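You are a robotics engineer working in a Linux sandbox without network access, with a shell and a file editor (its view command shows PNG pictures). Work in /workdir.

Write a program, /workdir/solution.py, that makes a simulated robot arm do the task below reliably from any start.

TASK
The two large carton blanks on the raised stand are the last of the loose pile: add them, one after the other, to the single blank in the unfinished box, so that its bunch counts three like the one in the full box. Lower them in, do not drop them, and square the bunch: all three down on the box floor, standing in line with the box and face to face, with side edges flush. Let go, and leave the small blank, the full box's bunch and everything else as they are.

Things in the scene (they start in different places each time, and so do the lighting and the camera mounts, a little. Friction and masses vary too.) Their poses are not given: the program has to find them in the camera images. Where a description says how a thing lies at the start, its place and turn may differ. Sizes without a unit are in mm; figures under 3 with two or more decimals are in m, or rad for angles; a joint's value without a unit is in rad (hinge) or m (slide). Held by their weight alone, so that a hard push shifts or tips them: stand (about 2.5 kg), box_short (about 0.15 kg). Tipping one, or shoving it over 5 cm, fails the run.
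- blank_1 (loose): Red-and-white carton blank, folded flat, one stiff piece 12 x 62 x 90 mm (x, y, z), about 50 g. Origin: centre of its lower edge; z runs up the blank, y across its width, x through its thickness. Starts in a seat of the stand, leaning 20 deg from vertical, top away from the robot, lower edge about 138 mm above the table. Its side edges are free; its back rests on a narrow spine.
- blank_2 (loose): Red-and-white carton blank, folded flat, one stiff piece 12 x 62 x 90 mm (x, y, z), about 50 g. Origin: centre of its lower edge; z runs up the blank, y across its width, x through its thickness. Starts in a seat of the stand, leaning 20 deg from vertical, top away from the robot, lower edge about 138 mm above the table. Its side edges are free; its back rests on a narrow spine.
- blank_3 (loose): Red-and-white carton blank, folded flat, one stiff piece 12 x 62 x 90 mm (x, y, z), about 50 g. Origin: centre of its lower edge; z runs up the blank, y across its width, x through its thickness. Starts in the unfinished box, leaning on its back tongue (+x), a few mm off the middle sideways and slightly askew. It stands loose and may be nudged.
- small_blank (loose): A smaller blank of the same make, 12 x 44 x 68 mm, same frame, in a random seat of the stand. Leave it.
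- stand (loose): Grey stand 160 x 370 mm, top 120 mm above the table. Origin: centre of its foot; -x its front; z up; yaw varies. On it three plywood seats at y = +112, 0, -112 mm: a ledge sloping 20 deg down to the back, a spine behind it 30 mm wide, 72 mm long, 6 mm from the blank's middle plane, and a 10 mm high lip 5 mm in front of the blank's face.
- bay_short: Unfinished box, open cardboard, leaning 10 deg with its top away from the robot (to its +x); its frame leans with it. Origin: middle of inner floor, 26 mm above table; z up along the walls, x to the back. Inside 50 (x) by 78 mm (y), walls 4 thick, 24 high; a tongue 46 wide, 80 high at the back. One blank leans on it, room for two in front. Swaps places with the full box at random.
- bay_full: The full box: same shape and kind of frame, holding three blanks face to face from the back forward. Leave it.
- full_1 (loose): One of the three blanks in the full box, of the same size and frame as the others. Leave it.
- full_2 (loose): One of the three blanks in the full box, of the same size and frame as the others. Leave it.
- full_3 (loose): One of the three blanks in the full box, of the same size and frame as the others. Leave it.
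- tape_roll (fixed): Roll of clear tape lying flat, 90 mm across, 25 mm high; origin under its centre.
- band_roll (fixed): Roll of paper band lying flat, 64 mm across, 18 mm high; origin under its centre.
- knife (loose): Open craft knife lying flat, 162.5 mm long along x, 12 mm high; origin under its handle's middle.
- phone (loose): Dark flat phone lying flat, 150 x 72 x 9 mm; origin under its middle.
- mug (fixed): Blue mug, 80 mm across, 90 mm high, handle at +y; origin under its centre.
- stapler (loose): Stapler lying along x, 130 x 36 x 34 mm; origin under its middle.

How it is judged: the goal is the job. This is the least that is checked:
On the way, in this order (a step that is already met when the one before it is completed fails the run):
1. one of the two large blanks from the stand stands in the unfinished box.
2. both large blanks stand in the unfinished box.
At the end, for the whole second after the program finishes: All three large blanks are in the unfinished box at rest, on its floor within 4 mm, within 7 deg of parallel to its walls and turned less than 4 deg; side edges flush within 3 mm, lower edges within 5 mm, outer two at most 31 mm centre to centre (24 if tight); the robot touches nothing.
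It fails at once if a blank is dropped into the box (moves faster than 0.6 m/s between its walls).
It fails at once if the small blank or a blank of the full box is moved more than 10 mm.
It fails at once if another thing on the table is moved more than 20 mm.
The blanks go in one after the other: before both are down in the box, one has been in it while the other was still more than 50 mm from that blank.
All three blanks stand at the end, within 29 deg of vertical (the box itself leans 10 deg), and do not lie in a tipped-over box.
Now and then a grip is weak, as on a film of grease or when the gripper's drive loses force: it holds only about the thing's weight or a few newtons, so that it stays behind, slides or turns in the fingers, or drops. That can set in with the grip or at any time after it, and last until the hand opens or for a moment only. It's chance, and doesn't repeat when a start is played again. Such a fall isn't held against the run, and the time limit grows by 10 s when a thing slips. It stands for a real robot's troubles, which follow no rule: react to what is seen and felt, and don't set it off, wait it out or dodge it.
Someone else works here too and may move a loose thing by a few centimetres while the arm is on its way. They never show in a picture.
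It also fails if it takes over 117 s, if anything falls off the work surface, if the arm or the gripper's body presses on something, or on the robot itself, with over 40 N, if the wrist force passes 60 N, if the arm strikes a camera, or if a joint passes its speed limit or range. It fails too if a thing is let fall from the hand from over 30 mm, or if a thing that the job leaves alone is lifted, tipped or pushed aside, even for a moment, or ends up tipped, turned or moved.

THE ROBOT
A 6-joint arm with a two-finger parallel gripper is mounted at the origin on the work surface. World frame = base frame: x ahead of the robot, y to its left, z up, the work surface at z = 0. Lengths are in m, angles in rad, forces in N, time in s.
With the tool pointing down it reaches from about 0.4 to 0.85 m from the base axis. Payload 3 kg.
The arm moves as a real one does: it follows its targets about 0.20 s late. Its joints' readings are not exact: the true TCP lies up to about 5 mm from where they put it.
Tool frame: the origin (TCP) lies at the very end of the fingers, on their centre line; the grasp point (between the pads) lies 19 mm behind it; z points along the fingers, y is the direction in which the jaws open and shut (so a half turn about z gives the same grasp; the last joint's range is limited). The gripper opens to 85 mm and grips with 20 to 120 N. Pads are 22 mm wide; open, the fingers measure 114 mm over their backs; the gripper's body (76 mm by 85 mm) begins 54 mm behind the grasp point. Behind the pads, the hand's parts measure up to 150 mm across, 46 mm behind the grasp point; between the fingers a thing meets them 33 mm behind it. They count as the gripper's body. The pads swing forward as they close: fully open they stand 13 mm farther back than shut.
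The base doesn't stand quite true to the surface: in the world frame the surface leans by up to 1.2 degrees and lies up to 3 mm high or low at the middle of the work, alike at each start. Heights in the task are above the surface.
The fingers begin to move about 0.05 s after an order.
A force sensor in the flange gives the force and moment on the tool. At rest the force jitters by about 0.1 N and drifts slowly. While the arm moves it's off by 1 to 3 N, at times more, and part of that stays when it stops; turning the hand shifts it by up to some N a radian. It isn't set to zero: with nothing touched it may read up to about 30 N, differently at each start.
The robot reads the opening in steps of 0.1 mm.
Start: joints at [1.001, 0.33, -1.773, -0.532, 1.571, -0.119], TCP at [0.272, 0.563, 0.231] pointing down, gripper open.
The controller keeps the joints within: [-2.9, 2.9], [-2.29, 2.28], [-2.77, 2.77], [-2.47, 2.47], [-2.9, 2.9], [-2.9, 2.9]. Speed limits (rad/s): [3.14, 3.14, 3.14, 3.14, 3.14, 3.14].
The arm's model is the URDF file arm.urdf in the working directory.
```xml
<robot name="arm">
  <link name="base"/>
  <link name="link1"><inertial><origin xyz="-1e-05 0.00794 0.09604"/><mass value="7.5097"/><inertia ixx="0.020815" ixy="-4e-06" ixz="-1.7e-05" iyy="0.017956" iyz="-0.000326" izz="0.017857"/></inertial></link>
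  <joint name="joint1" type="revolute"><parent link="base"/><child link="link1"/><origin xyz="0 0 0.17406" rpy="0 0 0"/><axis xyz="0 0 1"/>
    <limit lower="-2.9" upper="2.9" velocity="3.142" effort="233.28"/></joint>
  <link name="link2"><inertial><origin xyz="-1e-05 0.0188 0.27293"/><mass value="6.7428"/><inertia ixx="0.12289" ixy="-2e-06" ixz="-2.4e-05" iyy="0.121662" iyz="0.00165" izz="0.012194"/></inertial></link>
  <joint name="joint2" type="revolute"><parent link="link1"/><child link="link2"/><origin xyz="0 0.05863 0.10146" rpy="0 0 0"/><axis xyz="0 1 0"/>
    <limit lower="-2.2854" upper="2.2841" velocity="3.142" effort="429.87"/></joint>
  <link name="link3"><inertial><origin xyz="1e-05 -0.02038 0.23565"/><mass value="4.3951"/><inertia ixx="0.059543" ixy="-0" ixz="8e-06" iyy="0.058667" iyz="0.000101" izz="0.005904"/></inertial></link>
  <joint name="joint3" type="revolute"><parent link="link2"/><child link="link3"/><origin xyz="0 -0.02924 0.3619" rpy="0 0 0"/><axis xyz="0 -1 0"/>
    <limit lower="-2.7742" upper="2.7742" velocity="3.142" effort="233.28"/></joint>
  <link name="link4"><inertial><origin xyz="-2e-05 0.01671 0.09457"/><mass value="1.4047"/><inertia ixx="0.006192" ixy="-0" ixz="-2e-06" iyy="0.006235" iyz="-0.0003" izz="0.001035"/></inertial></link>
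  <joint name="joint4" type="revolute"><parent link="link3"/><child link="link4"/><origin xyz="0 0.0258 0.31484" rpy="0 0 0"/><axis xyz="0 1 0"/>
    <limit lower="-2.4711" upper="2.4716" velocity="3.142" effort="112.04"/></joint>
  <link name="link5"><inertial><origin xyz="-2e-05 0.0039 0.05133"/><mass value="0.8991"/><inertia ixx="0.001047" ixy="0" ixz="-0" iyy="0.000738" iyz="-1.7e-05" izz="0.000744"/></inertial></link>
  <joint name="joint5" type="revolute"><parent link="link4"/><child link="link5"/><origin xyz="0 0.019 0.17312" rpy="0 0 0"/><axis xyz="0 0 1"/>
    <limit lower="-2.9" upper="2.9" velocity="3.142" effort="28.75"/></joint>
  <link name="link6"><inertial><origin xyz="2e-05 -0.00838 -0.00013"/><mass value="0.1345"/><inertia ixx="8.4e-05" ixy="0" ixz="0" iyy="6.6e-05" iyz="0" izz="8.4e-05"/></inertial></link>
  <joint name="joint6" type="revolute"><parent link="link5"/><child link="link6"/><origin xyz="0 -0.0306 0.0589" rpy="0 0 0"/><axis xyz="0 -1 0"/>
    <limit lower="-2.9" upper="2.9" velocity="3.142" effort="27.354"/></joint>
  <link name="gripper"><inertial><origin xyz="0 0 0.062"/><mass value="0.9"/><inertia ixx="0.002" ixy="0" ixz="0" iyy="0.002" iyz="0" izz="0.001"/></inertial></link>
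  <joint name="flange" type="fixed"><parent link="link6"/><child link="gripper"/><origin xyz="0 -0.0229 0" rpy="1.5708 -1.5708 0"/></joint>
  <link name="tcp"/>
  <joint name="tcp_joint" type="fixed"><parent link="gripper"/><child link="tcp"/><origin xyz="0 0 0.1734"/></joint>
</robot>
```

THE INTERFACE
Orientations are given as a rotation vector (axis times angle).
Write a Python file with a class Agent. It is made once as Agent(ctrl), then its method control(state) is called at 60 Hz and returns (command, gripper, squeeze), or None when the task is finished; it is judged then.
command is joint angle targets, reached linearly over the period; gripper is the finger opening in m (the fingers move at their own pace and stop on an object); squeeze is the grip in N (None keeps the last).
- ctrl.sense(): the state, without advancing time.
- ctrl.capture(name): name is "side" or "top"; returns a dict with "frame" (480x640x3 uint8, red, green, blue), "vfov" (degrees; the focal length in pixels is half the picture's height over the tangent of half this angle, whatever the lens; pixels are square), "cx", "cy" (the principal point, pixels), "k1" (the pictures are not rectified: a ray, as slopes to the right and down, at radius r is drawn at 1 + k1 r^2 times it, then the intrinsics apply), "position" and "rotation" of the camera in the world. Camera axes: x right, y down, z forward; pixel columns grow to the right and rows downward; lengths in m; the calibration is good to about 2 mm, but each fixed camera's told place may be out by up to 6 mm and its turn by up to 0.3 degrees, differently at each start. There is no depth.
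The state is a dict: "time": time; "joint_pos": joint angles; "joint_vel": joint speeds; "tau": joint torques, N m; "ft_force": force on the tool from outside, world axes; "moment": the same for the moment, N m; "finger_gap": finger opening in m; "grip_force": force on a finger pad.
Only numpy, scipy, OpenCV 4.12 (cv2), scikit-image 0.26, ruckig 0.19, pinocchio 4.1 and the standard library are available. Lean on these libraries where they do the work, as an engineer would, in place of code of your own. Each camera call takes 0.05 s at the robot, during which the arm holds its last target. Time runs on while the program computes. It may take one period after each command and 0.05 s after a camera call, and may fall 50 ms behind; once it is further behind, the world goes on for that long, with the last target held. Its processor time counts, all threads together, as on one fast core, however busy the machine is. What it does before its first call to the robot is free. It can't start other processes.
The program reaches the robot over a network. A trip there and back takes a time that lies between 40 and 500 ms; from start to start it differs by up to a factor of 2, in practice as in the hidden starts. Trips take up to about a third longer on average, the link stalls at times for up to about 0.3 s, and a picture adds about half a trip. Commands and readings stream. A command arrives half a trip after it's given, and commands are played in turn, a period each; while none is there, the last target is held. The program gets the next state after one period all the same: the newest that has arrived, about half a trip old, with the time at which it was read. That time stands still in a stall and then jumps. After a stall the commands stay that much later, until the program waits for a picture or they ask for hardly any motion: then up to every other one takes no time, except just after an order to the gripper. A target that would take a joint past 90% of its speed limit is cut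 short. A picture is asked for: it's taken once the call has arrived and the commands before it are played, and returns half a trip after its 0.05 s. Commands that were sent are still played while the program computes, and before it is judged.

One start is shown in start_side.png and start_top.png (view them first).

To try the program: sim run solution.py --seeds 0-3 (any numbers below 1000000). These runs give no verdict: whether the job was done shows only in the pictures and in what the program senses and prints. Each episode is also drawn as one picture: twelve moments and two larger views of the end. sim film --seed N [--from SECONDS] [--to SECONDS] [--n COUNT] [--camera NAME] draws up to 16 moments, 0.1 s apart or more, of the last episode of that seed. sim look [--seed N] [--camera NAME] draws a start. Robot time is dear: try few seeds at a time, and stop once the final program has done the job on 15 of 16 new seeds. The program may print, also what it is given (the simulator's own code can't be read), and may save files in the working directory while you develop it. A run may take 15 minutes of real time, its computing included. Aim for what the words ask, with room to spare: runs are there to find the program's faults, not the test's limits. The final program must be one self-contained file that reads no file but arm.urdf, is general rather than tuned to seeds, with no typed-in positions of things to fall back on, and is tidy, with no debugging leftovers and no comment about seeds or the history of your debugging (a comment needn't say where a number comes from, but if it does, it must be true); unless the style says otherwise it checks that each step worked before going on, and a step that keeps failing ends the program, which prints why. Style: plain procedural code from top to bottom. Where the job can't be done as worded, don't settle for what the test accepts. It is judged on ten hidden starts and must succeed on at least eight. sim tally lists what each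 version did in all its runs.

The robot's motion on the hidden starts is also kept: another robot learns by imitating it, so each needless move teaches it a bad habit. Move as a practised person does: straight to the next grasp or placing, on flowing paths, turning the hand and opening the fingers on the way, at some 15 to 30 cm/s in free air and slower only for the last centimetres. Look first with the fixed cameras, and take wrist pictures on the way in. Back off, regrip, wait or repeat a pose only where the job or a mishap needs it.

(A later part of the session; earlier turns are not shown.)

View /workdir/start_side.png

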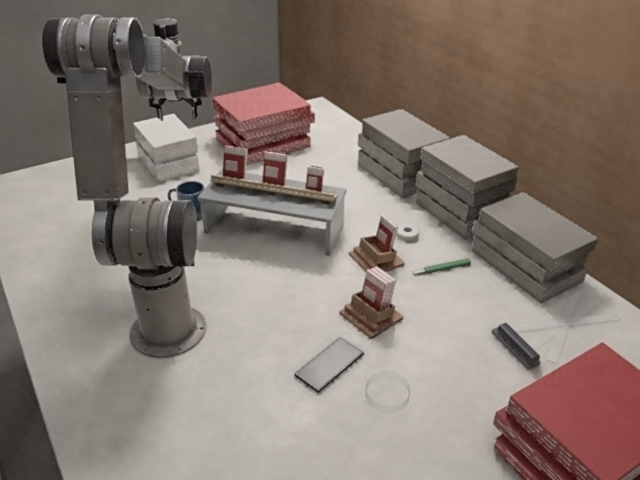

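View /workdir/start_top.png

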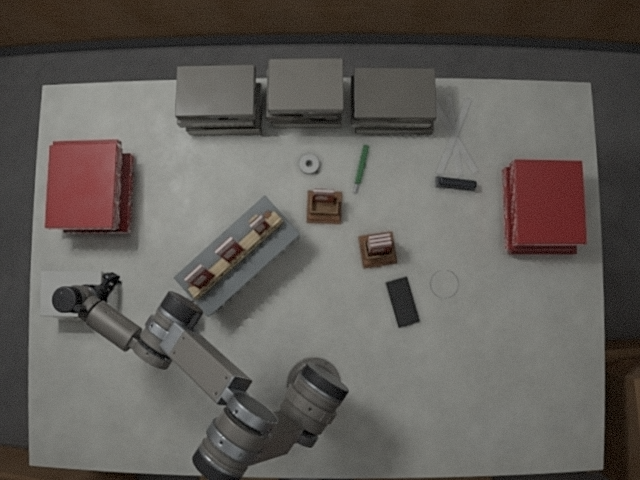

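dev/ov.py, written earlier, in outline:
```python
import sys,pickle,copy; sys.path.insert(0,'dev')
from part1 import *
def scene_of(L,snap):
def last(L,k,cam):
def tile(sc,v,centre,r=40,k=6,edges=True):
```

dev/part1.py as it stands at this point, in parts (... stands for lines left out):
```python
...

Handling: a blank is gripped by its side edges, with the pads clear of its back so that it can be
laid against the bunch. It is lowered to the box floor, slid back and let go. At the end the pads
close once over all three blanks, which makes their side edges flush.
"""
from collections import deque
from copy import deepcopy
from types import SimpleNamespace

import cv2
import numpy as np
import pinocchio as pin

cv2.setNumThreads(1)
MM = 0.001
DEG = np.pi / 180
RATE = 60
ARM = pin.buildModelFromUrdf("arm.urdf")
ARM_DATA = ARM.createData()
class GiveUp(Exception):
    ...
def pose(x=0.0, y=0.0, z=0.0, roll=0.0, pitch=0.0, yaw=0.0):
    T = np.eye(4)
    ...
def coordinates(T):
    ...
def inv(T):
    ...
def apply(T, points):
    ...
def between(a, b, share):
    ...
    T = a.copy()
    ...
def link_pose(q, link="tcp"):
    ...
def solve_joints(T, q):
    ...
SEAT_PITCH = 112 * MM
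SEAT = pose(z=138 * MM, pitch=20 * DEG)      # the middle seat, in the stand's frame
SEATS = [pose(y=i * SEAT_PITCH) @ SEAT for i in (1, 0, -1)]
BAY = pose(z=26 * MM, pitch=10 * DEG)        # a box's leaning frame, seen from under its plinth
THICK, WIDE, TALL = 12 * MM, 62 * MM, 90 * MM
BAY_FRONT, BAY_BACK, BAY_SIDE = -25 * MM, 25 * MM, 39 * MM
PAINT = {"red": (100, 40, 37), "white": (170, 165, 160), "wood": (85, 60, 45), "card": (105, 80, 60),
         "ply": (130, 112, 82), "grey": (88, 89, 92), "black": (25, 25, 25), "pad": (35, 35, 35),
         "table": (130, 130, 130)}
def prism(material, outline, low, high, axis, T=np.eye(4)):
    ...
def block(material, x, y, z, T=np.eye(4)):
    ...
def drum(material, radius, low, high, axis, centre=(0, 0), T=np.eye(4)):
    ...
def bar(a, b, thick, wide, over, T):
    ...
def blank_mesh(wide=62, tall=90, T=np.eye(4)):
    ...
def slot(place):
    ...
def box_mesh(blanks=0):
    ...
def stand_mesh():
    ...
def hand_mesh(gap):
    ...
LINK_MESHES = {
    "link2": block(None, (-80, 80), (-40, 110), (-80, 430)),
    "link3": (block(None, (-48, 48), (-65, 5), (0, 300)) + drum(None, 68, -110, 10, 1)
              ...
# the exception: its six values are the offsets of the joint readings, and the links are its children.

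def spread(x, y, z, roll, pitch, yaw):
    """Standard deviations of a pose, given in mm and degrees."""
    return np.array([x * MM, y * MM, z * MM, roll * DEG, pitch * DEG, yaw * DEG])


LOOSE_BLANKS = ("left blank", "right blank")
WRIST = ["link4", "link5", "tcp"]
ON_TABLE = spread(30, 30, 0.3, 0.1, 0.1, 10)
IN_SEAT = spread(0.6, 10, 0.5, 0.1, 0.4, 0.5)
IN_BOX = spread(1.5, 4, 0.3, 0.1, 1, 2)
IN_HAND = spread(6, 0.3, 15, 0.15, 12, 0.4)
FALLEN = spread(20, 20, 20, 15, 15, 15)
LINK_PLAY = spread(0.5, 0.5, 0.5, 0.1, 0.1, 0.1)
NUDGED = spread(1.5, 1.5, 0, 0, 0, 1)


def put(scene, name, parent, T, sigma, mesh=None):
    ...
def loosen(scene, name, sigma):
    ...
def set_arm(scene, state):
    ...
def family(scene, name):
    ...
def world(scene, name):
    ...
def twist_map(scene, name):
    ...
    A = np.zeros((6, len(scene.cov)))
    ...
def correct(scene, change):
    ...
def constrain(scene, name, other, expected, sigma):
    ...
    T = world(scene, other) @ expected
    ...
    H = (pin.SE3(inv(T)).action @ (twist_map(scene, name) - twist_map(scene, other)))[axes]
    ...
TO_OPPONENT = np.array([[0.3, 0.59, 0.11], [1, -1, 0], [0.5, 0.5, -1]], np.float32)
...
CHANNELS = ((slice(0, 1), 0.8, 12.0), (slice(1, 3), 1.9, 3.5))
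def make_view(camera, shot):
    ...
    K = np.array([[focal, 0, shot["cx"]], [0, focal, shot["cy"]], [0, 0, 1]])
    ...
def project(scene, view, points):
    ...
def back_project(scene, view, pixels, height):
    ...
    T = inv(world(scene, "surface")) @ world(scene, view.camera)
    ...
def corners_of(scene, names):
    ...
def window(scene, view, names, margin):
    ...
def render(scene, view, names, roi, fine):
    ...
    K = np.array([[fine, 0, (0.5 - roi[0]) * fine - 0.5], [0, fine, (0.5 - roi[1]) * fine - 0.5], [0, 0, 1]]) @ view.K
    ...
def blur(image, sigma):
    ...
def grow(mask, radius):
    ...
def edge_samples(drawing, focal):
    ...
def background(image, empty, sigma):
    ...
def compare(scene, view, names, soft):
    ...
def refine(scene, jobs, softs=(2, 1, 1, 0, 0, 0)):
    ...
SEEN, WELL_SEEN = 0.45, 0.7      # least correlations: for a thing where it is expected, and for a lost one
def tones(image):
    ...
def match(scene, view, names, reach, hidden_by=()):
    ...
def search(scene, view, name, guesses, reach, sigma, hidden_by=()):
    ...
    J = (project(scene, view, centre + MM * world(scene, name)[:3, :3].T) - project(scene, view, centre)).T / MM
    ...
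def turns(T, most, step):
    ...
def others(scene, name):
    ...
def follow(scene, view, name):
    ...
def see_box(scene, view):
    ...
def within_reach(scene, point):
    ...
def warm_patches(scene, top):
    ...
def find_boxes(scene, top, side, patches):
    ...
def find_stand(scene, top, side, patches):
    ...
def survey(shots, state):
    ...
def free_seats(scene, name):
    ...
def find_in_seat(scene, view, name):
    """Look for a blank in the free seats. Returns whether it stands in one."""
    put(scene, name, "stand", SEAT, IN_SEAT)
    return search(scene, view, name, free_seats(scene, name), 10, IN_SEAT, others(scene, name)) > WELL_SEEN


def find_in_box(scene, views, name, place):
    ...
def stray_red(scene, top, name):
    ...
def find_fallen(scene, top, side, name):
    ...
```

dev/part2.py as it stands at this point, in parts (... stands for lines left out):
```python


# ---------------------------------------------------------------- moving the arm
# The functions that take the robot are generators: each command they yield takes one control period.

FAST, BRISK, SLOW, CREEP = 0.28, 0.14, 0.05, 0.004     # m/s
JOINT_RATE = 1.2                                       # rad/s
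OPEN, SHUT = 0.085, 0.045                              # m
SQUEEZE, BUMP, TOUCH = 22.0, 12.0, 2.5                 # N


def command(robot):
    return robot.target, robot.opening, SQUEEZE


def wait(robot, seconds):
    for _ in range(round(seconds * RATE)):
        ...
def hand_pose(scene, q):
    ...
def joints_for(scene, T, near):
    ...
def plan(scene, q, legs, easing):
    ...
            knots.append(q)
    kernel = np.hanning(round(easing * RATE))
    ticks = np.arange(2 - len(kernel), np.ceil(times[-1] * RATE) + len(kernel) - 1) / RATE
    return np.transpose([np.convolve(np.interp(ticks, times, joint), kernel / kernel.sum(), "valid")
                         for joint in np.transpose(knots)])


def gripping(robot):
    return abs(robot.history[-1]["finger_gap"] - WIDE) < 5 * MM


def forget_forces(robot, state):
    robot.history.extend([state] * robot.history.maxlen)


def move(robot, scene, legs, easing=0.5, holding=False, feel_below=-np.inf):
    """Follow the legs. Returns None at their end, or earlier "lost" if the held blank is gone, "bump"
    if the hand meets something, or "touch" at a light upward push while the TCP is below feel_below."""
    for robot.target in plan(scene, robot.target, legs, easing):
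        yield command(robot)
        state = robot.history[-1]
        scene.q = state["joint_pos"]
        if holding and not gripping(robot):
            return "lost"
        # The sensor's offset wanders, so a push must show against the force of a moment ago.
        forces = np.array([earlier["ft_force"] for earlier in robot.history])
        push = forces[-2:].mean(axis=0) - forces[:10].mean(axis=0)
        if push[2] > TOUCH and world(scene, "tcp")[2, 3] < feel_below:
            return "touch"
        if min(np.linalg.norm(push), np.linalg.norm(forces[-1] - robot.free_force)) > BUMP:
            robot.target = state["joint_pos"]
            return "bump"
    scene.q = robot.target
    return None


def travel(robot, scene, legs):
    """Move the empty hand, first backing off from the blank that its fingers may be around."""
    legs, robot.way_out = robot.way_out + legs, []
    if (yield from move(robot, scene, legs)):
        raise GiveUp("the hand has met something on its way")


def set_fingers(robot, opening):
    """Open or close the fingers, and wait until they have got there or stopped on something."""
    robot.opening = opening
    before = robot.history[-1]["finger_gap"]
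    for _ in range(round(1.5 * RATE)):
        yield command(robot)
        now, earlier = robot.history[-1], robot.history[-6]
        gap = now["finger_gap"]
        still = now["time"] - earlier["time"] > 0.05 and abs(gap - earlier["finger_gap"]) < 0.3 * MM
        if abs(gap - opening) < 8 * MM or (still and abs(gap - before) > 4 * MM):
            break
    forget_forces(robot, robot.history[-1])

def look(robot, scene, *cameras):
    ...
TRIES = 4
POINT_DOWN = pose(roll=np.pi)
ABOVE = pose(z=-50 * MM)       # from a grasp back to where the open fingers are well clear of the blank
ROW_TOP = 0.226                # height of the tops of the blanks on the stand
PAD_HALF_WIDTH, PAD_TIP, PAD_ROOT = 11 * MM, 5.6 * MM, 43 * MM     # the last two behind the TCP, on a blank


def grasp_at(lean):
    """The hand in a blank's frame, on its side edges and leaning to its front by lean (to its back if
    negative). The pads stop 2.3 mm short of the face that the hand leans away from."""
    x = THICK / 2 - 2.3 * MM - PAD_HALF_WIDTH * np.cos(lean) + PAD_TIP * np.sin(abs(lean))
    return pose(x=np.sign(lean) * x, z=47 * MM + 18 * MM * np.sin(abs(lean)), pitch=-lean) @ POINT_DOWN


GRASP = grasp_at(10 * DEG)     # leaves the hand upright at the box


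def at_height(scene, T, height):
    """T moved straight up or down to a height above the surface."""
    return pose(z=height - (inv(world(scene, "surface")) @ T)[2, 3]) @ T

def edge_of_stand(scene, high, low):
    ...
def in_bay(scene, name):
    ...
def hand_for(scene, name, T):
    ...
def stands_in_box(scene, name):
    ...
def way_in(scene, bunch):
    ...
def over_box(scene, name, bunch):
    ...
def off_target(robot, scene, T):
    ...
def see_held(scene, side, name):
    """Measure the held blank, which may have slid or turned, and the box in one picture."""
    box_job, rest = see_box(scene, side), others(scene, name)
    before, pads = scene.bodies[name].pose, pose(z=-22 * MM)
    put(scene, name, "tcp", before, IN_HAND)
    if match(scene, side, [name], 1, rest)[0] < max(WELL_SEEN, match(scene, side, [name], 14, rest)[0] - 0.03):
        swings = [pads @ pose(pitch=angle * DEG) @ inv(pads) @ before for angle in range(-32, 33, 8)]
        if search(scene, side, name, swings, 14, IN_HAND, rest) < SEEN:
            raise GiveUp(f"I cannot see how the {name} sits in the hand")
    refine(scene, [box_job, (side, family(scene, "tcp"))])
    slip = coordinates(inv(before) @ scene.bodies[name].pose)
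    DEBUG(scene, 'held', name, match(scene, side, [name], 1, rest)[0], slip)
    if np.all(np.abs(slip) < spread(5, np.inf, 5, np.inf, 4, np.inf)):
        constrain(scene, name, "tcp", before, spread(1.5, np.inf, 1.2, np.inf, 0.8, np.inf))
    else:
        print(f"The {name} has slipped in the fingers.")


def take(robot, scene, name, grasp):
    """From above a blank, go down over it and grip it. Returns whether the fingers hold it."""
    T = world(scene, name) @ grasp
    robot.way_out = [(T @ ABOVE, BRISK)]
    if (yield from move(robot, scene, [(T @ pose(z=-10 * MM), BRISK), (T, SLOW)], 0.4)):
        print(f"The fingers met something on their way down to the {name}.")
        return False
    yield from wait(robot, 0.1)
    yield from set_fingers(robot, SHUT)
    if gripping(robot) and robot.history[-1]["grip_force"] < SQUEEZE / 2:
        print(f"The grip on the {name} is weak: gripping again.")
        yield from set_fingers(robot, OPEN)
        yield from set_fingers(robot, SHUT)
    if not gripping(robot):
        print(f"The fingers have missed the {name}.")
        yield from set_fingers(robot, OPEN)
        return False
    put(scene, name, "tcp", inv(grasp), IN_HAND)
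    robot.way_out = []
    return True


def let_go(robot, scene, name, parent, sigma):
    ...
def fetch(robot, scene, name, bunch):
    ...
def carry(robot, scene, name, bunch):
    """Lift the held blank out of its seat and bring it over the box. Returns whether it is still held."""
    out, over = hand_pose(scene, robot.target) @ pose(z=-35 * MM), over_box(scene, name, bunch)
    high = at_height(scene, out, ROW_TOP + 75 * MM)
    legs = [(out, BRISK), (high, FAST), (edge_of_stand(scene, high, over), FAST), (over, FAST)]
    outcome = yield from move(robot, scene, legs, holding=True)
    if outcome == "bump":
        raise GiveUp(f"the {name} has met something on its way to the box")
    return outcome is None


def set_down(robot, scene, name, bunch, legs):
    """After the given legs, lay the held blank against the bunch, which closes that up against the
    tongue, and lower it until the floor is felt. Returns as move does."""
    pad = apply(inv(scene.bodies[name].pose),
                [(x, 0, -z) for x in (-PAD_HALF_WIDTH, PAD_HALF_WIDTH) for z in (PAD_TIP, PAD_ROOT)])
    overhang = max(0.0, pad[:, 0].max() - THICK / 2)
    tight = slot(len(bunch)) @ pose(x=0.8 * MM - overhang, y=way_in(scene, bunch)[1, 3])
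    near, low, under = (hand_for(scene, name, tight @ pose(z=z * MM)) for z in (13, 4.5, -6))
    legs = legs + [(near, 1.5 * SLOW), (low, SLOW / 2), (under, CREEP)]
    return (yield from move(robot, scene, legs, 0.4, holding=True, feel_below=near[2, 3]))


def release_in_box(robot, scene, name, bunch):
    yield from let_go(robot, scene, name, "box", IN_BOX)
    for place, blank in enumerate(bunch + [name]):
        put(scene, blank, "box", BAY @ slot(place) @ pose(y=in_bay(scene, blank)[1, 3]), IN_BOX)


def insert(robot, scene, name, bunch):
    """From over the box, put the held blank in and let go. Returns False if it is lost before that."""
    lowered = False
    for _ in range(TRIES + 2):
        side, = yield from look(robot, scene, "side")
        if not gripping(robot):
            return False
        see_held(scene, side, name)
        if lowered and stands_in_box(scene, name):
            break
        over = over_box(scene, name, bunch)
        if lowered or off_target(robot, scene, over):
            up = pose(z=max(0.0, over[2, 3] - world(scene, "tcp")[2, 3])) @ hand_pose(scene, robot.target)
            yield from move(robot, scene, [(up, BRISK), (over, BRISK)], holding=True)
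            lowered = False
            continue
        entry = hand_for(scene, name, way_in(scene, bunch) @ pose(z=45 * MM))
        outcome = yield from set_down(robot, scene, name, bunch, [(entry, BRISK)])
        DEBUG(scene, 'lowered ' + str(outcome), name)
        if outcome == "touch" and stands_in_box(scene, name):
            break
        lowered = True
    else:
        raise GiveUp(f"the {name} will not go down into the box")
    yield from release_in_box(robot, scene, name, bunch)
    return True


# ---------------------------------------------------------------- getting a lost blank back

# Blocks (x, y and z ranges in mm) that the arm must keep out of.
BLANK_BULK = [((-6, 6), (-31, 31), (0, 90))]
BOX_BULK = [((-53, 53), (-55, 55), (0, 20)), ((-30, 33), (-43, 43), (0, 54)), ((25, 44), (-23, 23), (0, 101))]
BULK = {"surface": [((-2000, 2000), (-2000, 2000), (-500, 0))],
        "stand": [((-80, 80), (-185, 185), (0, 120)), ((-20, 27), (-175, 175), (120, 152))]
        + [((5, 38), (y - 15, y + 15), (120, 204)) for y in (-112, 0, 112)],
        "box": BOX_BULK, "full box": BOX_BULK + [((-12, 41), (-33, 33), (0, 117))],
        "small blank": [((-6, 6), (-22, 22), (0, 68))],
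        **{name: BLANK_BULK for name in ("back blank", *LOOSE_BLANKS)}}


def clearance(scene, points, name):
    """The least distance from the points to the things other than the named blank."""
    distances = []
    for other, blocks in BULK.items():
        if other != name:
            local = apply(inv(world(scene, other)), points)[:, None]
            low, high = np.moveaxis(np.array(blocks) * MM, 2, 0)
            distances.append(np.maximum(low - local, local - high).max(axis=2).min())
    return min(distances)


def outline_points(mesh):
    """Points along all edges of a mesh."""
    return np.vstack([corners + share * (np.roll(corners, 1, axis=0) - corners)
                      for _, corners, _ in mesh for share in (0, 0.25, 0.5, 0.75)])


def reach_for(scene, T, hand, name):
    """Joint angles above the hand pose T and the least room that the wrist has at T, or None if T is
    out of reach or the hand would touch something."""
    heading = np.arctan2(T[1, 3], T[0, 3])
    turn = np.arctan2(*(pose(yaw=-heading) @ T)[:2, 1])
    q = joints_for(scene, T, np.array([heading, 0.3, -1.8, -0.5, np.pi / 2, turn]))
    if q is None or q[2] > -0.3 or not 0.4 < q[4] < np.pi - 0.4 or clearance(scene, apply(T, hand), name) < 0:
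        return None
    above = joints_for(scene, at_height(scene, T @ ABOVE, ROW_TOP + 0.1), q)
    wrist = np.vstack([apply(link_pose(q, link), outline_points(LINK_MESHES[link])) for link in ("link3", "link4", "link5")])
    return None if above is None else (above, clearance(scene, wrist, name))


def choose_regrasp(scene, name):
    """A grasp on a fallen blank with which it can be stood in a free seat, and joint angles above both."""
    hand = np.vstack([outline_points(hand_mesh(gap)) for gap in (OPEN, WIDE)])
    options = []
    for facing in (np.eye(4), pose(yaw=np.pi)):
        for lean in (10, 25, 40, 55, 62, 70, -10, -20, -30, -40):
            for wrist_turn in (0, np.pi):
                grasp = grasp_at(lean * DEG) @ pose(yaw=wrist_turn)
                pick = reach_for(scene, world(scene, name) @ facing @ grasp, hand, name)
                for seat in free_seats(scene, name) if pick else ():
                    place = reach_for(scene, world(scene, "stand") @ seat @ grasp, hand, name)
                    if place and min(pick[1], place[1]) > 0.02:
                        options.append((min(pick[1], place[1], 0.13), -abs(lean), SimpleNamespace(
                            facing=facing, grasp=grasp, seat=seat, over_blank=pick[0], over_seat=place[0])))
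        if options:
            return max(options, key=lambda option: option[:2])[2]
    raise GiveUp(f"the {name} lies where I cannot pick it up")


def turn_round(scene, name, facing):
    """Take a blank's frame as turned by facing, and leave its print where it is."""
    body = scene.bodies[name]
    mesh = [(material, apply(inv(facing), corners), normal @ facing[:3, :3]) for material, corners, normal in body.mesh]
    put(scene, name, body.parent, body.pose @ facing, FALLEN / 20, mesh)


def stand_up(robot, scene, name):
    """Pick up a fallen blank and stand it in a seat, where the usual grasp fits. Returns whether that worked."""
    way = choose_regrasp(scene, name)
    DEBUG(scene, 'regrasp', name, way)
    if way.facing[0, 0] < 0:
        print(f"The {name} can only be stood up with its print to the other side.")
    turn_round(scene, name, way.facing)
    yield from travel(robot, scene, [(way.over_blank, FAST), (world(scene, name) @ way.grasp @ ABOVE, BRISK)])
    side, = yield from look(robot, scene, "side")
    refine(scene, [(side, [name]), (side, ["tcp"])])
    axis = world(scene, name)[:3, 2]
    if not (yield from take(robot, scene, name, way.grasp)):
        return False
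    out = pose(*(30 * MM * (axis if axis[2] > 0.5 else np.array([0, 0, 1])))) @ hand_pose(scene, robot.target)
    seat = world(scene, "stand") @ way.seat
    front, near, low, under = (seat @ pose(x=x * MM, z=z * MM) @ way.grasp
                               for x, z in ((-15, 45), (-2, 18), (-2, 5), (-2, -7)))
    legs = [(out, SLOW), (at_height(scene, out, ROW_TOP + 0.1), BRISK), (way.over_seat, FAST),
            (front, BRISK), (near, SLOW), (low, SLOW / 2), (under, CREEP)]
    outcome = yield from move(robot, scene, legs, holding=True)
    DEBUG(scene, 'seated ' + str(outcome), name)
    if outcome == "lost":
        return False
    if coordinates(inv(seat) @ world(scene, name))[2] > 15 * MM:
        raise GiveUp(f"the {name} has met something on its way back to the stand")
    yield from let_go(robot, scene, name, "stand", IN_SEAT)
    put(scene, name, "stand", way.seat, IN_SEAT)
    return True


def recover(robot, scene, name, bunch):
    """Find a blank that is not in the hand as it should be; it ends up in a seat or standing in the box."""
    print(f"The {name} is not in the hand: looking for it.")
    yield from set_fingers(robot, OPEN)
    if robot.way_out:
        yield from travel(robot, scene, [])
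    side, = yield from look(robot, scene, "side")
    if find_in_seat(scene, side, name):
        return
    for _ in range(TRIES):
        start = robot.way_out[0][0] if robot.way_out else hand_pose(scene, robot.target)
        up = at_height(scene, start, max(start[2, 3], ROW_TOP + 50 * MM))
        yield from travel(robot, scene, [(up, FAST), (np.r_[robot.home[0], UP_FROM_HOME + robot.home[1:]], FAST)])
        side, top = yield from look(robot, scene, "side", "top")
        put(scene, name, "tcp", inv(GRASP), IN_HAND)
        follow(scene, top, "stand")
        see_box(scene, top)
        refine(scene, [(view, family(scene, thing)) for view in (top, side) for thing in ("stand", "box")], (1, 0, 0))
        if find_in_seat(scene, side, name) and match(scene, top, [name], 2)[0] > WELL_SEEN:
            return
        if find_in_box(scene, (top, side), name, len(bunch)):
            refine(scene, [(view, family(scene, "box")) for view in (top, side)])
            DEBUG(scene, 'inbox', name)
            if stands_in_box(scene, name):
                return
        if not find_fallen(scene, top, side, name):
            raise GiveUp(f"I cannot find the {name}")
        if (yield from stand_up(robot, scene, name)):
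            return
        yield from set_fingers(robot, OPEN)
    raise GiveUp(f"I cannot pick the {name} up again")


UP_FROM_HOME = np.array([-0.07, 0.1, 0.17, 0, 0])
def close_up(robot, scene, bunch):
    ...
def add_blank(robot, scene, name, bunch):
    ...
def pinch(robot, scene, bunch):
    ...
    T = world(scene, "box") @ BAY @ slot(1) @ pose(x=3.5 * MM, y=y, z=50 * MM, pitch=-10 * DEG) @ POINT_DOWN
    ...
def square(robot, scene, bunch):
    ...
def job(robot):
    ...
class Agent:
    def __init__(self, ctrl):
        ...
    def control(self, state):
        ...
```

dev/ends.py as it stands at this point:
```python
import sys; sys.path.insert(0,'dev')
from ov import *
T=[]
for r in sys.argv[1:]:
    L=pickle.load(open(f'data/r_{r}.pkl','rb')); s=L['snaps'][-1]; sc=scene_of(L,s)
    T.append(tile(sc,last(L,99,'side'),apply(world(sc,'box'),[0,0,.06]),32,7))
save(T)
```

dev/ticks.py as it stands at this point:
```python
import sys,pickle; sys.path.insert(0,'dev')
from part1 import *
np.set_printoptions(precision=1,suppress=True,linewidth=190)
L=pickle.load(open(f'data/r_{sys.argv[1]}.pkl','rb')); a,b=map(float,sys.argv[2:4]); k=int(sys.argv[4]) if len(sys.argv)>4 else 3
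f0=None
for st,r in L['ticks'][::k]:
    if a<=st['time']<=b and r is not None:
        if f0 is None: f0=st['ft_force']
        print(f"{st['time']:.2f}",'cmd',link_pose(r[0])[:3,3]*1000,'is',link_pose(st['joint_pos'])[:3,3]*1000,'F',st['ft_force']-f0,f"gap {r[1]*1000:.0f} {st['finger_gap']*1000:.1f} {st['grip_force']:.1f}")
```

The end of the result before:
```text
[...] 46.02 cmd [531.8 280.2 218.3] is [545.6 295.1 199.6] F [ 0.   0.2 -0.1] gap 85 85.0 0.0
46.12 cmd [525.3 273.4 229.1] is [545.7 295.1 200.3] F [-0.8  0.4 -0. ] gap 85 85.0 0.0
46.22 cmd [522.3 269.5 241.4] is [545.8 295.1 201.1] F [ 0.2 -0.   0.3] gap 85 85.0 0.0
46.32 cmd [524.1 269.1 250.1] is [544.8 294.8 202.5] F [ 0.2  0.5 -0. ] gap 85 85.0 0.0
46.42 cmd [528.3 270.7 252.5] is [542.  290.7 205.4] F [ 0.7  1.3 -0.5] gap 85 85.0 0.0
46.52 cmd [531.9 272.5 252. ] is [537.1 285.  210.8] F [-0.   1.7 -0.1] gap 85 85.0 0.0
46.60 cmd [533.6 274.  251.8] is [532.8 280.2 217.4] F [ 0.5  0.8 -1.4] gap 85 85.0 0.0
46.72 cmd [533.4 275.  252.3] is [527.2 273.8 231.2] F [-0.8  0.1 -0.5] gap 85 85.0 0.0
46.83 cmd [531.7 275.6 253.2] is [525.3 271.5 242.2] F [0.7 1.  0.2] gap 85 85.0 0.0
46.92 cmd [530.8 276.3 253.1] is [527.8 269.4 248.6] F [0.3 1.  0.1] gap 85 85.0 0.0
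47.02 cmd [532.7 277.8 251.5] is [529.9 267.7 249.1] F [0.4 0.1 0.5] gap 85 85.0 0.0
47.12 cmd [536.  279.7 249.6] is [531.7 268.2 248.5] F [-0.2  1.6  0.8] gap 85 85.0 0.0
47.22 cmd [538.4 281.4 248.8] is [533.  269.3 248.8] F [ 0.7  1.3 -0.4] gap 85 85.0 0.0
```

```bash
cd /workdir; cat > dev/griptest.py <<'E'

def job(robot):
    global SQUEEZE, BUMP
    shots = {camera: robot.ctrl.capture(camera) for camera in ("top", "side")}
    scene = survey(shots, robot.ctrl.sense()); name=LOOSE_BLANKS[0]; SQUEEZE=20.
    yield from fetch(robot, scene, name, ['back blank'])
    T=hand_pose(scene,robot.target); ax=world(scene,name)[:3,2]
    yield from move(robot,scene,[(pose(*(ax*.006))@T,SLOW)])
    for g in (55,58,59,60,60.5,61,61.3,61.6,60.5,45):
        robot.opening=g*MM; yield from wait(robot,.7); s=robot.history[-1]; print(g,round(s['finger_gap']*1000,2),round(s['grip_force'],1))
    f0=robot.history[-1]['ft_force']
    for i,robot.target in enumerate(plan(scene,robot.target,[(pose(*(-ax*.010))@T,.005)],.3)):
        yield command(robot); s=robot.history[-1]; F=s['ft_force']-f0
        if i%12==0: print(round((link_pose(s['joint_pos'])[2,3]-T[2,3])*1000,1),F,round(s['grip_force'],1))
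        if np.linalg.norm(F)>42: break
    yield from set_fingers(robot,OPEN)
E
cat dev/part1.py dev/part2.py dev/griptest.py dev/shim.py > try.py; sim run try.py --seeds 8-8
```

```text
seed 8: ran (19.87 s, 2.57 s of it while the program computed)
  peaks (forces smoothed over 0.04 s; joint_speed as a share of its limit): {'wrist_N': 43.56, 'joint_speed': 0.18}
  printed:
    4.7 fetch 0.98 [ 0.7 -1.6 50.9  0.   0.1  0.2] stand [-103.1  199.5    7.9] box [ -37.9 -335.1    9. ]
    55 61.6 22.0
    58 61.6 22.0
    59 61.6 22.0
    60 61.6 22.0
    60.5 61.6 22.0
    61 61.6 22.0
    61.3 61.6 22.0
    61.6 61.71 20.0
    60.5 61.6 22.3
    45 61.6 22.3
    7.2 [ 0.2 -0.1  0.1] 22.3
    7.2 [ 0.  -0.4  0.3] 22.3
    7.2 [ 0.1 -0.1 -0. ] 22.3
    7.2 [-0.1 -0.4  0.1] 22.3
    7.2 [ 0.3 -0.5 -0.1] 22.3
    7.3 [-1.5 -1.1  1.3] 22.4
    5.9 [-0.3 -0.2  0.8] 22.4
    5.0 [ 0.5 -0.6  1. ] 22.4
    2.9 [-0.1 -0.5  1. ] 22.4
    2.0 [ 1.1 -0.5  7.4] 22.9
    1.8 [-6.6 -2.5 20.7] 24.0
    1.7 [-10.   -3.8  29.2] 24.9
    1.7 [-10.5  -3.9  31.8] 25.2
    weak ticks 0 of 633
    data/r_34019.pkl
seed 8 drawn, picture: /workdir/pics/film_31_8.png
1 run
```

```bash
cd /workdir; python3 - <<'E'
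s=open('dev/part1.py').read()
s=s.replace("IN_BOX = spread(","BACK_IN_SEAT = spread(2.5, 10, 1, 0.5, 2, 2)\nIN_BOX = spread(")
s=s.replace('''    put(scene, name, "stand", SEAT, IN_SEAT)
    return search(scene, view, name, free_seats(scene, name), 10, IN_SEAT, others(scene, name)) > WELL_SEEN''','''    put(scene, name, "stand", SEAT, BACK_IN_SEAT)
    return search(scene, view, name, free_seats(scene, name), 10, BACK_IN_SEAT, others(scene, name)) > WELL_SEEN''')
s+='''

def find_mug(scene, top):
    """Add the blue mug, the only loose-standing thing that is tall enough to be in the arm's way."""
    image = blur(top.image, 4)
    blueness = -image[..., 2] / (image[..., 0] + 20)
    pixel = cv2.minMaxLoc(blueness)[3]
    put(scene, "mug", "surface", pose(*back_project(scene, top, [pixel], 0.045)[0]), ON_TABLE)
'''.replace("the only loose-standing thing that is tall enough to be in the arm's way","the one piece of clutter that is tall enough to be in the arm's way")
open('dev/part1.py','w').write(s)

s=open('dev/part2.py').read()
s=s.replace('''OPEN, SHUT = 0.085, 0.045                              # m
SQUEEZE, BUMP, TOUCH = 22.0, 12.0, 2.5                 # N
''','''OPEN, SHUT = 0.085, 0.045                              # m
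SNUG = WIDE - 0.5 * MM         # grips as firmly as SHUT, but does not close over a blank that has fallen out
SQUEEZE, BUMP, TOUCH = 20.0, 12.0, 2.5                 # N
''')
a=s.index("def gripping"); b=s.index("def travel(")
s=s[:a]+'''def gripping(robot):
    recent = list(robot.history)[-8:]
    return abs(recent[-1]["finger_gap"] - WIDE) < 4 * MM and max(state["grip_force"] for state in recent) > 0.02


def forget_forces(robot, state):
    robot.history.extend([state] * robot.history.maxlen)


def move(robot, scene, legs, easing=0.5, holding=False, landing=None):
    """Follow the legs, and say how that ended: "arrived", "bump" against something, or held blank "lost".

    landing is the TCP's height at which the held blank should meet its support. With it, the move
    can also end in a light "touch" there, or in a "slip" if the grip changes on the way."""
    grip = robot.history[-1]["grip_force"]
    for robot.target in plan(scene, robot.target, legs, easing):
        yield command(robot)
        state = robot.history[-1]
        scene.q = state["joint_pos"]
        # The sensor's offset wanders, so a push must show against the force of a moment ago.
        forces = np.array([earlier["ft_force"] for earlier in robot.history])
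        push = forces[-2:].mean(axis=0) - forces[:10].mean(axis=0)
        load = min(np.linalg.norm(push), np.linalg.norm(forces[-1] - robot.free_force))
        near_support = landing is not None and world(scene, "tcp")[2, 3] < landing + 6 * MM
        if holding and not gripping(robot):
            outcome = "lost"
        elif near_support and push[2] > TOUCH:
            return "touch"
        elif load > (BUMP if landing is None else BUMP / 2):
            outcome = "bump"
        elif landing is not None and not near_support and abs(state["grip_force"] - grip) > SQUEEZE / 5:
            outcome = "slip"
        else:
            continue
        if outcome == "bump" or landing is not None:
            # The arm lags, so it only stops if it is sent back, a little beyond where it is.
            lead = np.linalg.norm((link_pose(robot.target) - link_pose(scene.q))[:3, 3])
            robot.target = scene.q - (robot.target - scene.q) * 3 * MM / max(lead, MM)
        return outcome
    scene.q = robot.target
    return "arrived"


'''+s[b:]
s=s.replace('''    if (yield from move(robot, scene, legs)):
        raise GiveUp("the hand has''','''    if (yield from move(robot, scene, legs)) == "bump":
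        raise GiveUp("the hand has''')
s=s.replace('(T, SLOW)], 0.4)):','(T, SLOW)], 0.4)) == "bump":').replace("return outcome is None",'return outcome == "arrived"')
s=s.replace('''def grasp_at(lean):
    """The hand in a blank's frame, on its side edges and leaning to its front by lean (to its back if
    negative). The pads stop 2.3 mm short of the face that the hand leans away from."""''','''def grasp_at(lean, height):
    """The hand in a blank's frame, on its side edges and leaning to its front by lean (to its back if
    negative). The pads stop 2.3 mm short of the face that the hand leans away from."""''').replace("z=47 * MM + 18 * MM * np.sin(abs(lean))","z=height").replace("grasp_at(10 * DEG) ","grasp_at(10 * DEG, 50 * MM) ")
s=s.replace('''    box_job, rest = see_box(scene, side), others(scene, name)
    before, pads = scene.bodies[name].pose, pose(z=-22 * MM)
''','''    before, pads = scene.bodies[name].pose, pose(z=-22 * MM)
    box_job, rest = see_box(scene, side), others(scene, name)
''')
a=s.index("    near, low, under = (hand_for(scene, name, tight"); b=s.index("def release_in_box")
s=s[:a]+'''    near, low, floor, under = (hand_for(scene, name, tight @ pose(z=z * MM)) for z in (14, 4, 0, -6))
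    legs = legs + [(near, 1.5 * SLOW), (low, 3 * CREEP), (under, CREEP)]
    robot.opening = SNUG
    return (yield from move(robot, scene, legs, 0.4, holding=True, landing=floor[2, 3]))


'''+s[b:]
a=s.index("def insert("); b=s.index("# ---------------------------------------------------------------- getting")
s=s[:a]+'''def insert(robot, scene, name, bunch):
    """From over the box, put the held blank in and let go. Returns False if it is lost before that."""
    outcome = None
    for _ in range(2 * TRIES):
        side, = yield from look(robot, scene, "side")
        if not gripping(robot):
            return False
        see_held(scene, side, name)
        if outcome == "arrived" and stands_in_box(scene, name):
            break       # down without a felt touch: the grip is too weak to push
        entry = way_in(scene, bunch)
        x, y, z = (inv(entry) @ in_bay(scene, name))[:3, 3]
        inside = z < 50 * MM
        if -13 * MM < x < (9 * MM if inside else 2 * MM) and abs(y) < 5 * MM:
            legs = [] if inside else [(hand_for(scene, name, entry @ pose(z=45 * MM)), BRISK)]
            outcome = yield from set_down(robot, scene, name, bunch, legs)
            DEBUG(scene, 'lowered ' + str(outcome), name)
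            if outcome == "touch":
                break
            if outcome == "lost":
                return False
        else:
            here, over = hand_pose(scene, robot.target), over_box(scene, name, bunch)
            up = pose(z=max(0.0, over[2, 3] - here[2, 3])) @ here
            yield from move(robot, scene, [(up, BRISK), (over, BRISK)], holding=True)
    else:
        raise GiveUp(f"the {name} will not go down into the box")
    yield from release_in_box(robot, scene, name, bunch)
    return True


'''+s[b:]
s=s.replace('''        "stand": [((-80, 80), (-185, 185), (0, 120)), ((-20, 27), (-175, 175), (120, 152))]
''','''        "stand": [((-80, 80), (-185, 185), (110, 120)), ((-20, 27), (-175, 175), (120, 152))]
        + [((-74, 74), (y - 6, y + 6), (0, 110)) for y in (-175, 175)]
''').replace('''        "small blank": [((-6, 6), (-22, 22), (0, 68))],''','''        "small blank": [((-6, 6), (-22, 22), (0, 68))], "mug": [((-50, 50), (-50, 65), (0, 90))],''')
a=s.index("def outline_points"); b=s.index("def turn_round")
s=s[:a]+'''def outline_points(mesh):
    """Points along all edges of a mesh."""
    points = np.vstack([corners + share * (np.roll(corners, 1, axis=0) - corners)
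                        for _, corners, _ in mesh for share in (0, 1 / 3, 2 / 3)])
    return np.unique(points.round(4), axis=0)


def reach_for(scene, T, shapes, name):
    """Joint angles high above the hand pose T and the least room that the arm has at T, or None if T is
    out of reach or the hand would touch something there or on its way in."""
    if min(clearance(scene, apply(P, shapes["tcp"]), name) for P in (T, T @ ABOVE, pose(z=0.06) @ T)) < 0:
        return None
    heading = np.arctan2(T[1, 3], T[0, 3])
    turn = np.arctan2(*(pose(yaw=-heading) @ T)[:2, 1] * (-1, -1))
    q = joints_for(scene, T, np.array([heading, 0.3, -1.8, -0.5, np.pi / 2, turn]))
    if q is None or q[2] > -0.3 or not 0.4 < q[4] < np.pi - 0.4:
        return None
    above = joints_for(scene, at_height(scene, T, HIGH), q)
    arm = np.vstack([apply(link_pose(q, link), shapes[link]) for link in ("link3", "link4", "link5")])
    return None if above is None else (above, clearance(scene, arm, name))


def choose_regrasp(scene, name):
    """A grasp on a fallen blank with which it can be stood in a free seat, and joint angles above both.
    Only if there is none with the print to the front may the blank be stood up the other way round."""
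    shapes = {link: outline_points(mesh) for link, mesh in LINK_MESHES.items()}
    shapes["tcp"] = outline_points(hand_mesh(NARROW) + hand_mesh(WIDE))
    for facing, height in product((np.eye(4), pose(yaw=np.pi)), (62 * MM, 45 * MM, 28 * MM)):
        options = []
        for lean, wrist_turn in product((10, 25, 40, 50, 60, 70, 77, -10, -20, -30, -40), (0, np.pi)):
            if height < 55 * MM and abs(lean) < 60:
                continue        # the blank's top would meet the palm
            grasp = grasp_at(lean * DEG, height) @ pose(yaw=wrist_turn)
            pick = reach_for(scene, world(scene, name) @ facing @ grasp, shapes, name)
            for seat in free_seats(scene, name) if pick else ():
                place = reach_for(scene, world(scene, "stand") @ seat @ grasp, shapes, name)
                if place and min(pick[1], place[1]) > 0.015:
                    options.append((min(pick[1], place[1], 0.06), -abs(lean), SimpleNamespace(
                        facing=facing, grasp=grasp, seat=seat, over_blank=pick[0], over_seat=place[0])))
        if options:
            return max(options, key=lambda option: option[:2])[2]
    raise GiveUp(f"the {name} lies where I cannot pick it up")


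'''+s[b:]
s=s.replace("def clearance(","NARROW = 0.076      # an opening that needs less room\nHIGH = 0.3          # a height of the TCP at which a held blank clears everything\n\n\ndef clearance(").replace("}}\n\n\nNARROW","}}\nNARROW")
a=s.index("    yield from travel(robot, scene, [(way.over_blank"); b=s.index('    DEBUG(scene, \'seated')
s=s[:a]+'''    robot.opening = NARROW
    above = world(scene, name) @ way.grasp @ ABOVE
    yield from travel(robot, scene, [(way.over_blank, FAST), (above, BRISK)])
    side, = yield from look(robot, scene, "side")
    refine(scene, [(side, [name]), (side, ["tcp"])])
    axis = world(scene, name)[:3, 2]
    if not (yield from take(robot, scene, name, way.grasp)):
        return False
    out = pose(*(30 * MM * (axis if axis[2] > 0.5 else np.array([0, 0, 1])))) @ hand_pose(scene, robot.target)
    seat = world(scene, "stand") @ way.seat
    front, near, low, ledge, under = (seat @ pose(x=x * MM, z=z * MM) @ way.grasp
                                      for x, z in ((-15, 45), (-2, 18), (-2, 5), (-2, 0), (-2, -7)))
    legs = [(out, SLOW), (at_height(scene, out, HIGH), BRISK), (way.over_seat, FAST), (front, BRISK)]
    outcome = yield from move(robot, scene, legs, holding=True)
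    if outcome == "arrived":
        legs = [(near, SLOW), (low, 3 * CREEP), (under, CREEP)]
        outcome = yield from move(robot, scene, legs, 0.3, holding=True, landing=ledge[2, 3])
'''+s[b:]
s=s.replace('''    yield from let_go(robot, scene, name, "stand", IN_SEAT)
    put(scene, name, "stand", way.seat, IN_SEAT)''','''    yield from let_go(robot, scene, name, "stand", BACK_IN_SEAT)
    put(scene, name, "stand", way.seat, BACK_IN_SEAT)''')
s=s.replace('''        if (yield from stand_up(robot''','''        find_mug(scene, top)
        if (yield from stand_up(robot''')
open('dev/part2.py','w').write(s)
s=open('dev/part1.py').read()
s=s.replace("from types import","from itertools import product\nfrom types import"); open('dev/part1.py','w').write(s)
E
cat > dev/cover.py <<'E'
import sys,time,pickle; sys.path.insert(0,'dev')
from ov import scene_of,last,U
src=open('dev/part1.py').read()+open('dev/part2.py').read(); exec(src); DEBUG=lambda *a:None
from multiprocessing import Pool
for a in (.5,-.5,2.): print(a,solve_joints(pose(.5,0,.2,yaw=a)@POINT_DOWN,np.array([0,.3,-1.8,-.5,1.57,-a]))[5],np.arctan2(*(pose(.5,0,.2,yaw=a)@POINT_DOWN)[:2,1]*(-1,-1)))
def one(r):
    L=pickle.load(open(f'data/r_{r}.pkl','rb')); s=L['snaps'][0]; sc=scene_of(L,s); find_mug(sc,last(L,2,'top'))
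    rng=np.random.default_rng(int(r)); out=[]; name='left blank'
    a=sc.bodies['stand'].pose@pose(-.13,.1); b=sc.bodies['box'].pose
    while len(out)<14:
        p=a[:2,3]+(b[:2,3]-a[:2,3])*rng.uniform(0,1.1)+rng.normal(0,.06,2); up=rng.choice([1,-1])
        put(sc,name,'surface',pose(*p,.006,yaw=rng.uniform(-np.pi,np.pi))@pose(pitch=up*np.pi/2)@pose(z=-.045),FALLEN)
        sc.bodies['surface'].pose=pose(z=-.001)@sc.bodies['surface'].pose
        if clearance(sc,apply(world(sc,name),outline_points(blank_mesh()))+[0,0,.002],name)<0: continue
        t=time.process_time()
        try: w=choose_regrasp(sc,name); res='proper' if w.facing[0,0]>0 else 'reversed'
        except GiveUp: res='none'
        sc.bodies['surface'].pose=pose(z=.001)@sc.bodies['surface'].pose
        out.append((int(up),res,time.process_time()-t))
    return out,coordinates(world(sc,'mug'))[:2]
with Pool(4) as p: R=p.map(one,['32713','30890','32022','33429','32060','34749','30787','32019'])
from collections import Counter
print(Counter(o[:2] for r in R for o in r[0]),max(o[2] for r in R for o in r[0])); print([r[1]*1000 for r in R])
E
sed -i '/pose(z=-.001)@sc/d; /pose(z=.001)@sc/d' dev/cover.py; OPENBLAS_NUM_THREADS=1 python3 dev/cover.py
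```

```text
0.5 -0.6489333519794628 -0.5
-0.5 0.35106670458267 0.5
2.0 -2.148933885805218 -2.0
Counter({(1, 'none'): 35, (-1, 'none'): 33, (1, 'proper'): 22, (-1, 'reversed'): 21, (-1, 'proper'): 1}) 0.33955061099999995
[array([312.6, 346.5]), array([269.7, 312.9]), array([297. , 340.3]), array([258.7, 287. ]), array([307.8, 296.4]), array([252.1, 244.3]), array([253.6, 317.4]), array([277. , 293.9])]
```

```bash
cd /workdir; cat > dev/why.py <<'E'
import sys,time,pickle; sys.path.insert(0,'dev')
from ov import scene_of,last,U
src=open('dev/part1.py').read()+open('dev/part2.py').read(); exec(src); DEBUG=lambda *a:None
shapes = {link: outline_points(mesh) for link, mesh in LINK_MESHES.items()}
shapes["tcp"] = outline_points(hand_mesh(NARROW) + hand_mesh(WIDE))
def why(sc,T,name):
    c=[clearance(sc, apply(P, shapes["tcp"]), name) for P in (T, T @ ABOVE, pose(z=0.06) @ T)]
    if min(c)<0: return f'h{int(np.argmin(c))}:{min(c)*1000:.0f}'
    r=reach_for(sc,T,shapes,name); return 'ik' if r is None else f'{r[1]*1000:.0f}'
for r in ['32713','30890','32022','33429']:
    L=pickle.load(open(f'data/r_{r}.pkl','rb')); sc=scene_of(L,L['snaps'][0]); find_mug(sc,last(L,2,'top')); name='left blank'
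    for seat in free_seats(sc,name): print(r,'seat',(world(sc,'stand')@seat)[:2,3]*1000,{l:why(sc,world(sc,'stand')@seat@grasp_at(l*DEG,.062),name) for l in (25,40,50,60,70,77,-20,-30,-40)})
for yaw in range(-180,180,30):
    put(sc,name,'surface',pose(-.05,-.6,.006,yaw=yaw*DEG-.88)@pose(pitch=np.pi/2)@pose(z=-.045),FALLEN)
    print(yaw,{l:why(sc,world(sc,name)@grasp_at(l*DEG,.062),name) for l in (25,40,50,60,70,77)})
E
OPENBLAS_NUM_THREADS=1 python3 dev/why.py
```

```text
32713 seat [492.1 444.3] {25: '117', 40: '107', 50: '108', 60: '79', 70: '21', 77: 'ik', -20: 'ik', -30: 'ik', -40: 'ik'}
30890 seat [448.9 298.8] {25: '117', 40: '107', 50: '108', 60: '82', 70: 'ik', 77: 'ik', -20: '115', -30: '109', -40: 'ik'}
32022 seat [572.5 260.4] {25: '118', 40: '109', 50: '110', 60: '91', 70: '85', 77: 'ik', -20: 'ik', -30: 'ik', -40: 'ik'}
33429 seat [568.8 128.9] {25: '118', 40: '108', 50: '109', 60: '110', 70: 'ik', 77: 'ik', -20: '115', -30: 'ik', -40: 'ik'}
-180 {25: 'ik', 40: 'ik', 50: 'ik', 60: 'ik', 70: 'ik', 77: 'ik'}
-150 {25: '-137', 40: '-48', 50: '6', 60: '56', 70: '100', 77: '127'}
-120 {25: '-11', 40: '53', 50: '85', 60: '113', 70: '136', 77: '150'}
-90 {25: 'ik', 40: '96', 50: '120', 60: '140', 70: '156', 77: '160'}
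-60 {25: 'ik', 40: 'ik', 50: 'ik', 60: 'ik', 70: '156', 77: '162'}
-30 {25: 'ik', 40: 'ik', 50: 'ik', 60: 'ik', 70: 'ik', 77: 'ik'}
0 {25: 'ik', 40: 'ik', 50: 'ik', 60: 'ik', 70: 'ik', 77: 'ik'}
30 {25: 'ik', 40: 'ik', 50: 'ik', 60: 'ik', 70: 'ik', 77: 'ik'}
60 {25: 'ik', 40: 'ik', 50: 'ik', 60: 'ik', 70: '94', 77: '96'}
90 {25: '-0', 40: '26', 50: '43', 60: '61', 70: '80', 77: '94'}
120 {25: '-84', 40: '5', 50: '43', 60: '60', 70: '77', 77: '92'}
150 {25: 'ik', 40: '-65', 50: '-10', 60: '43', 70: '91', 77: '108'}
```

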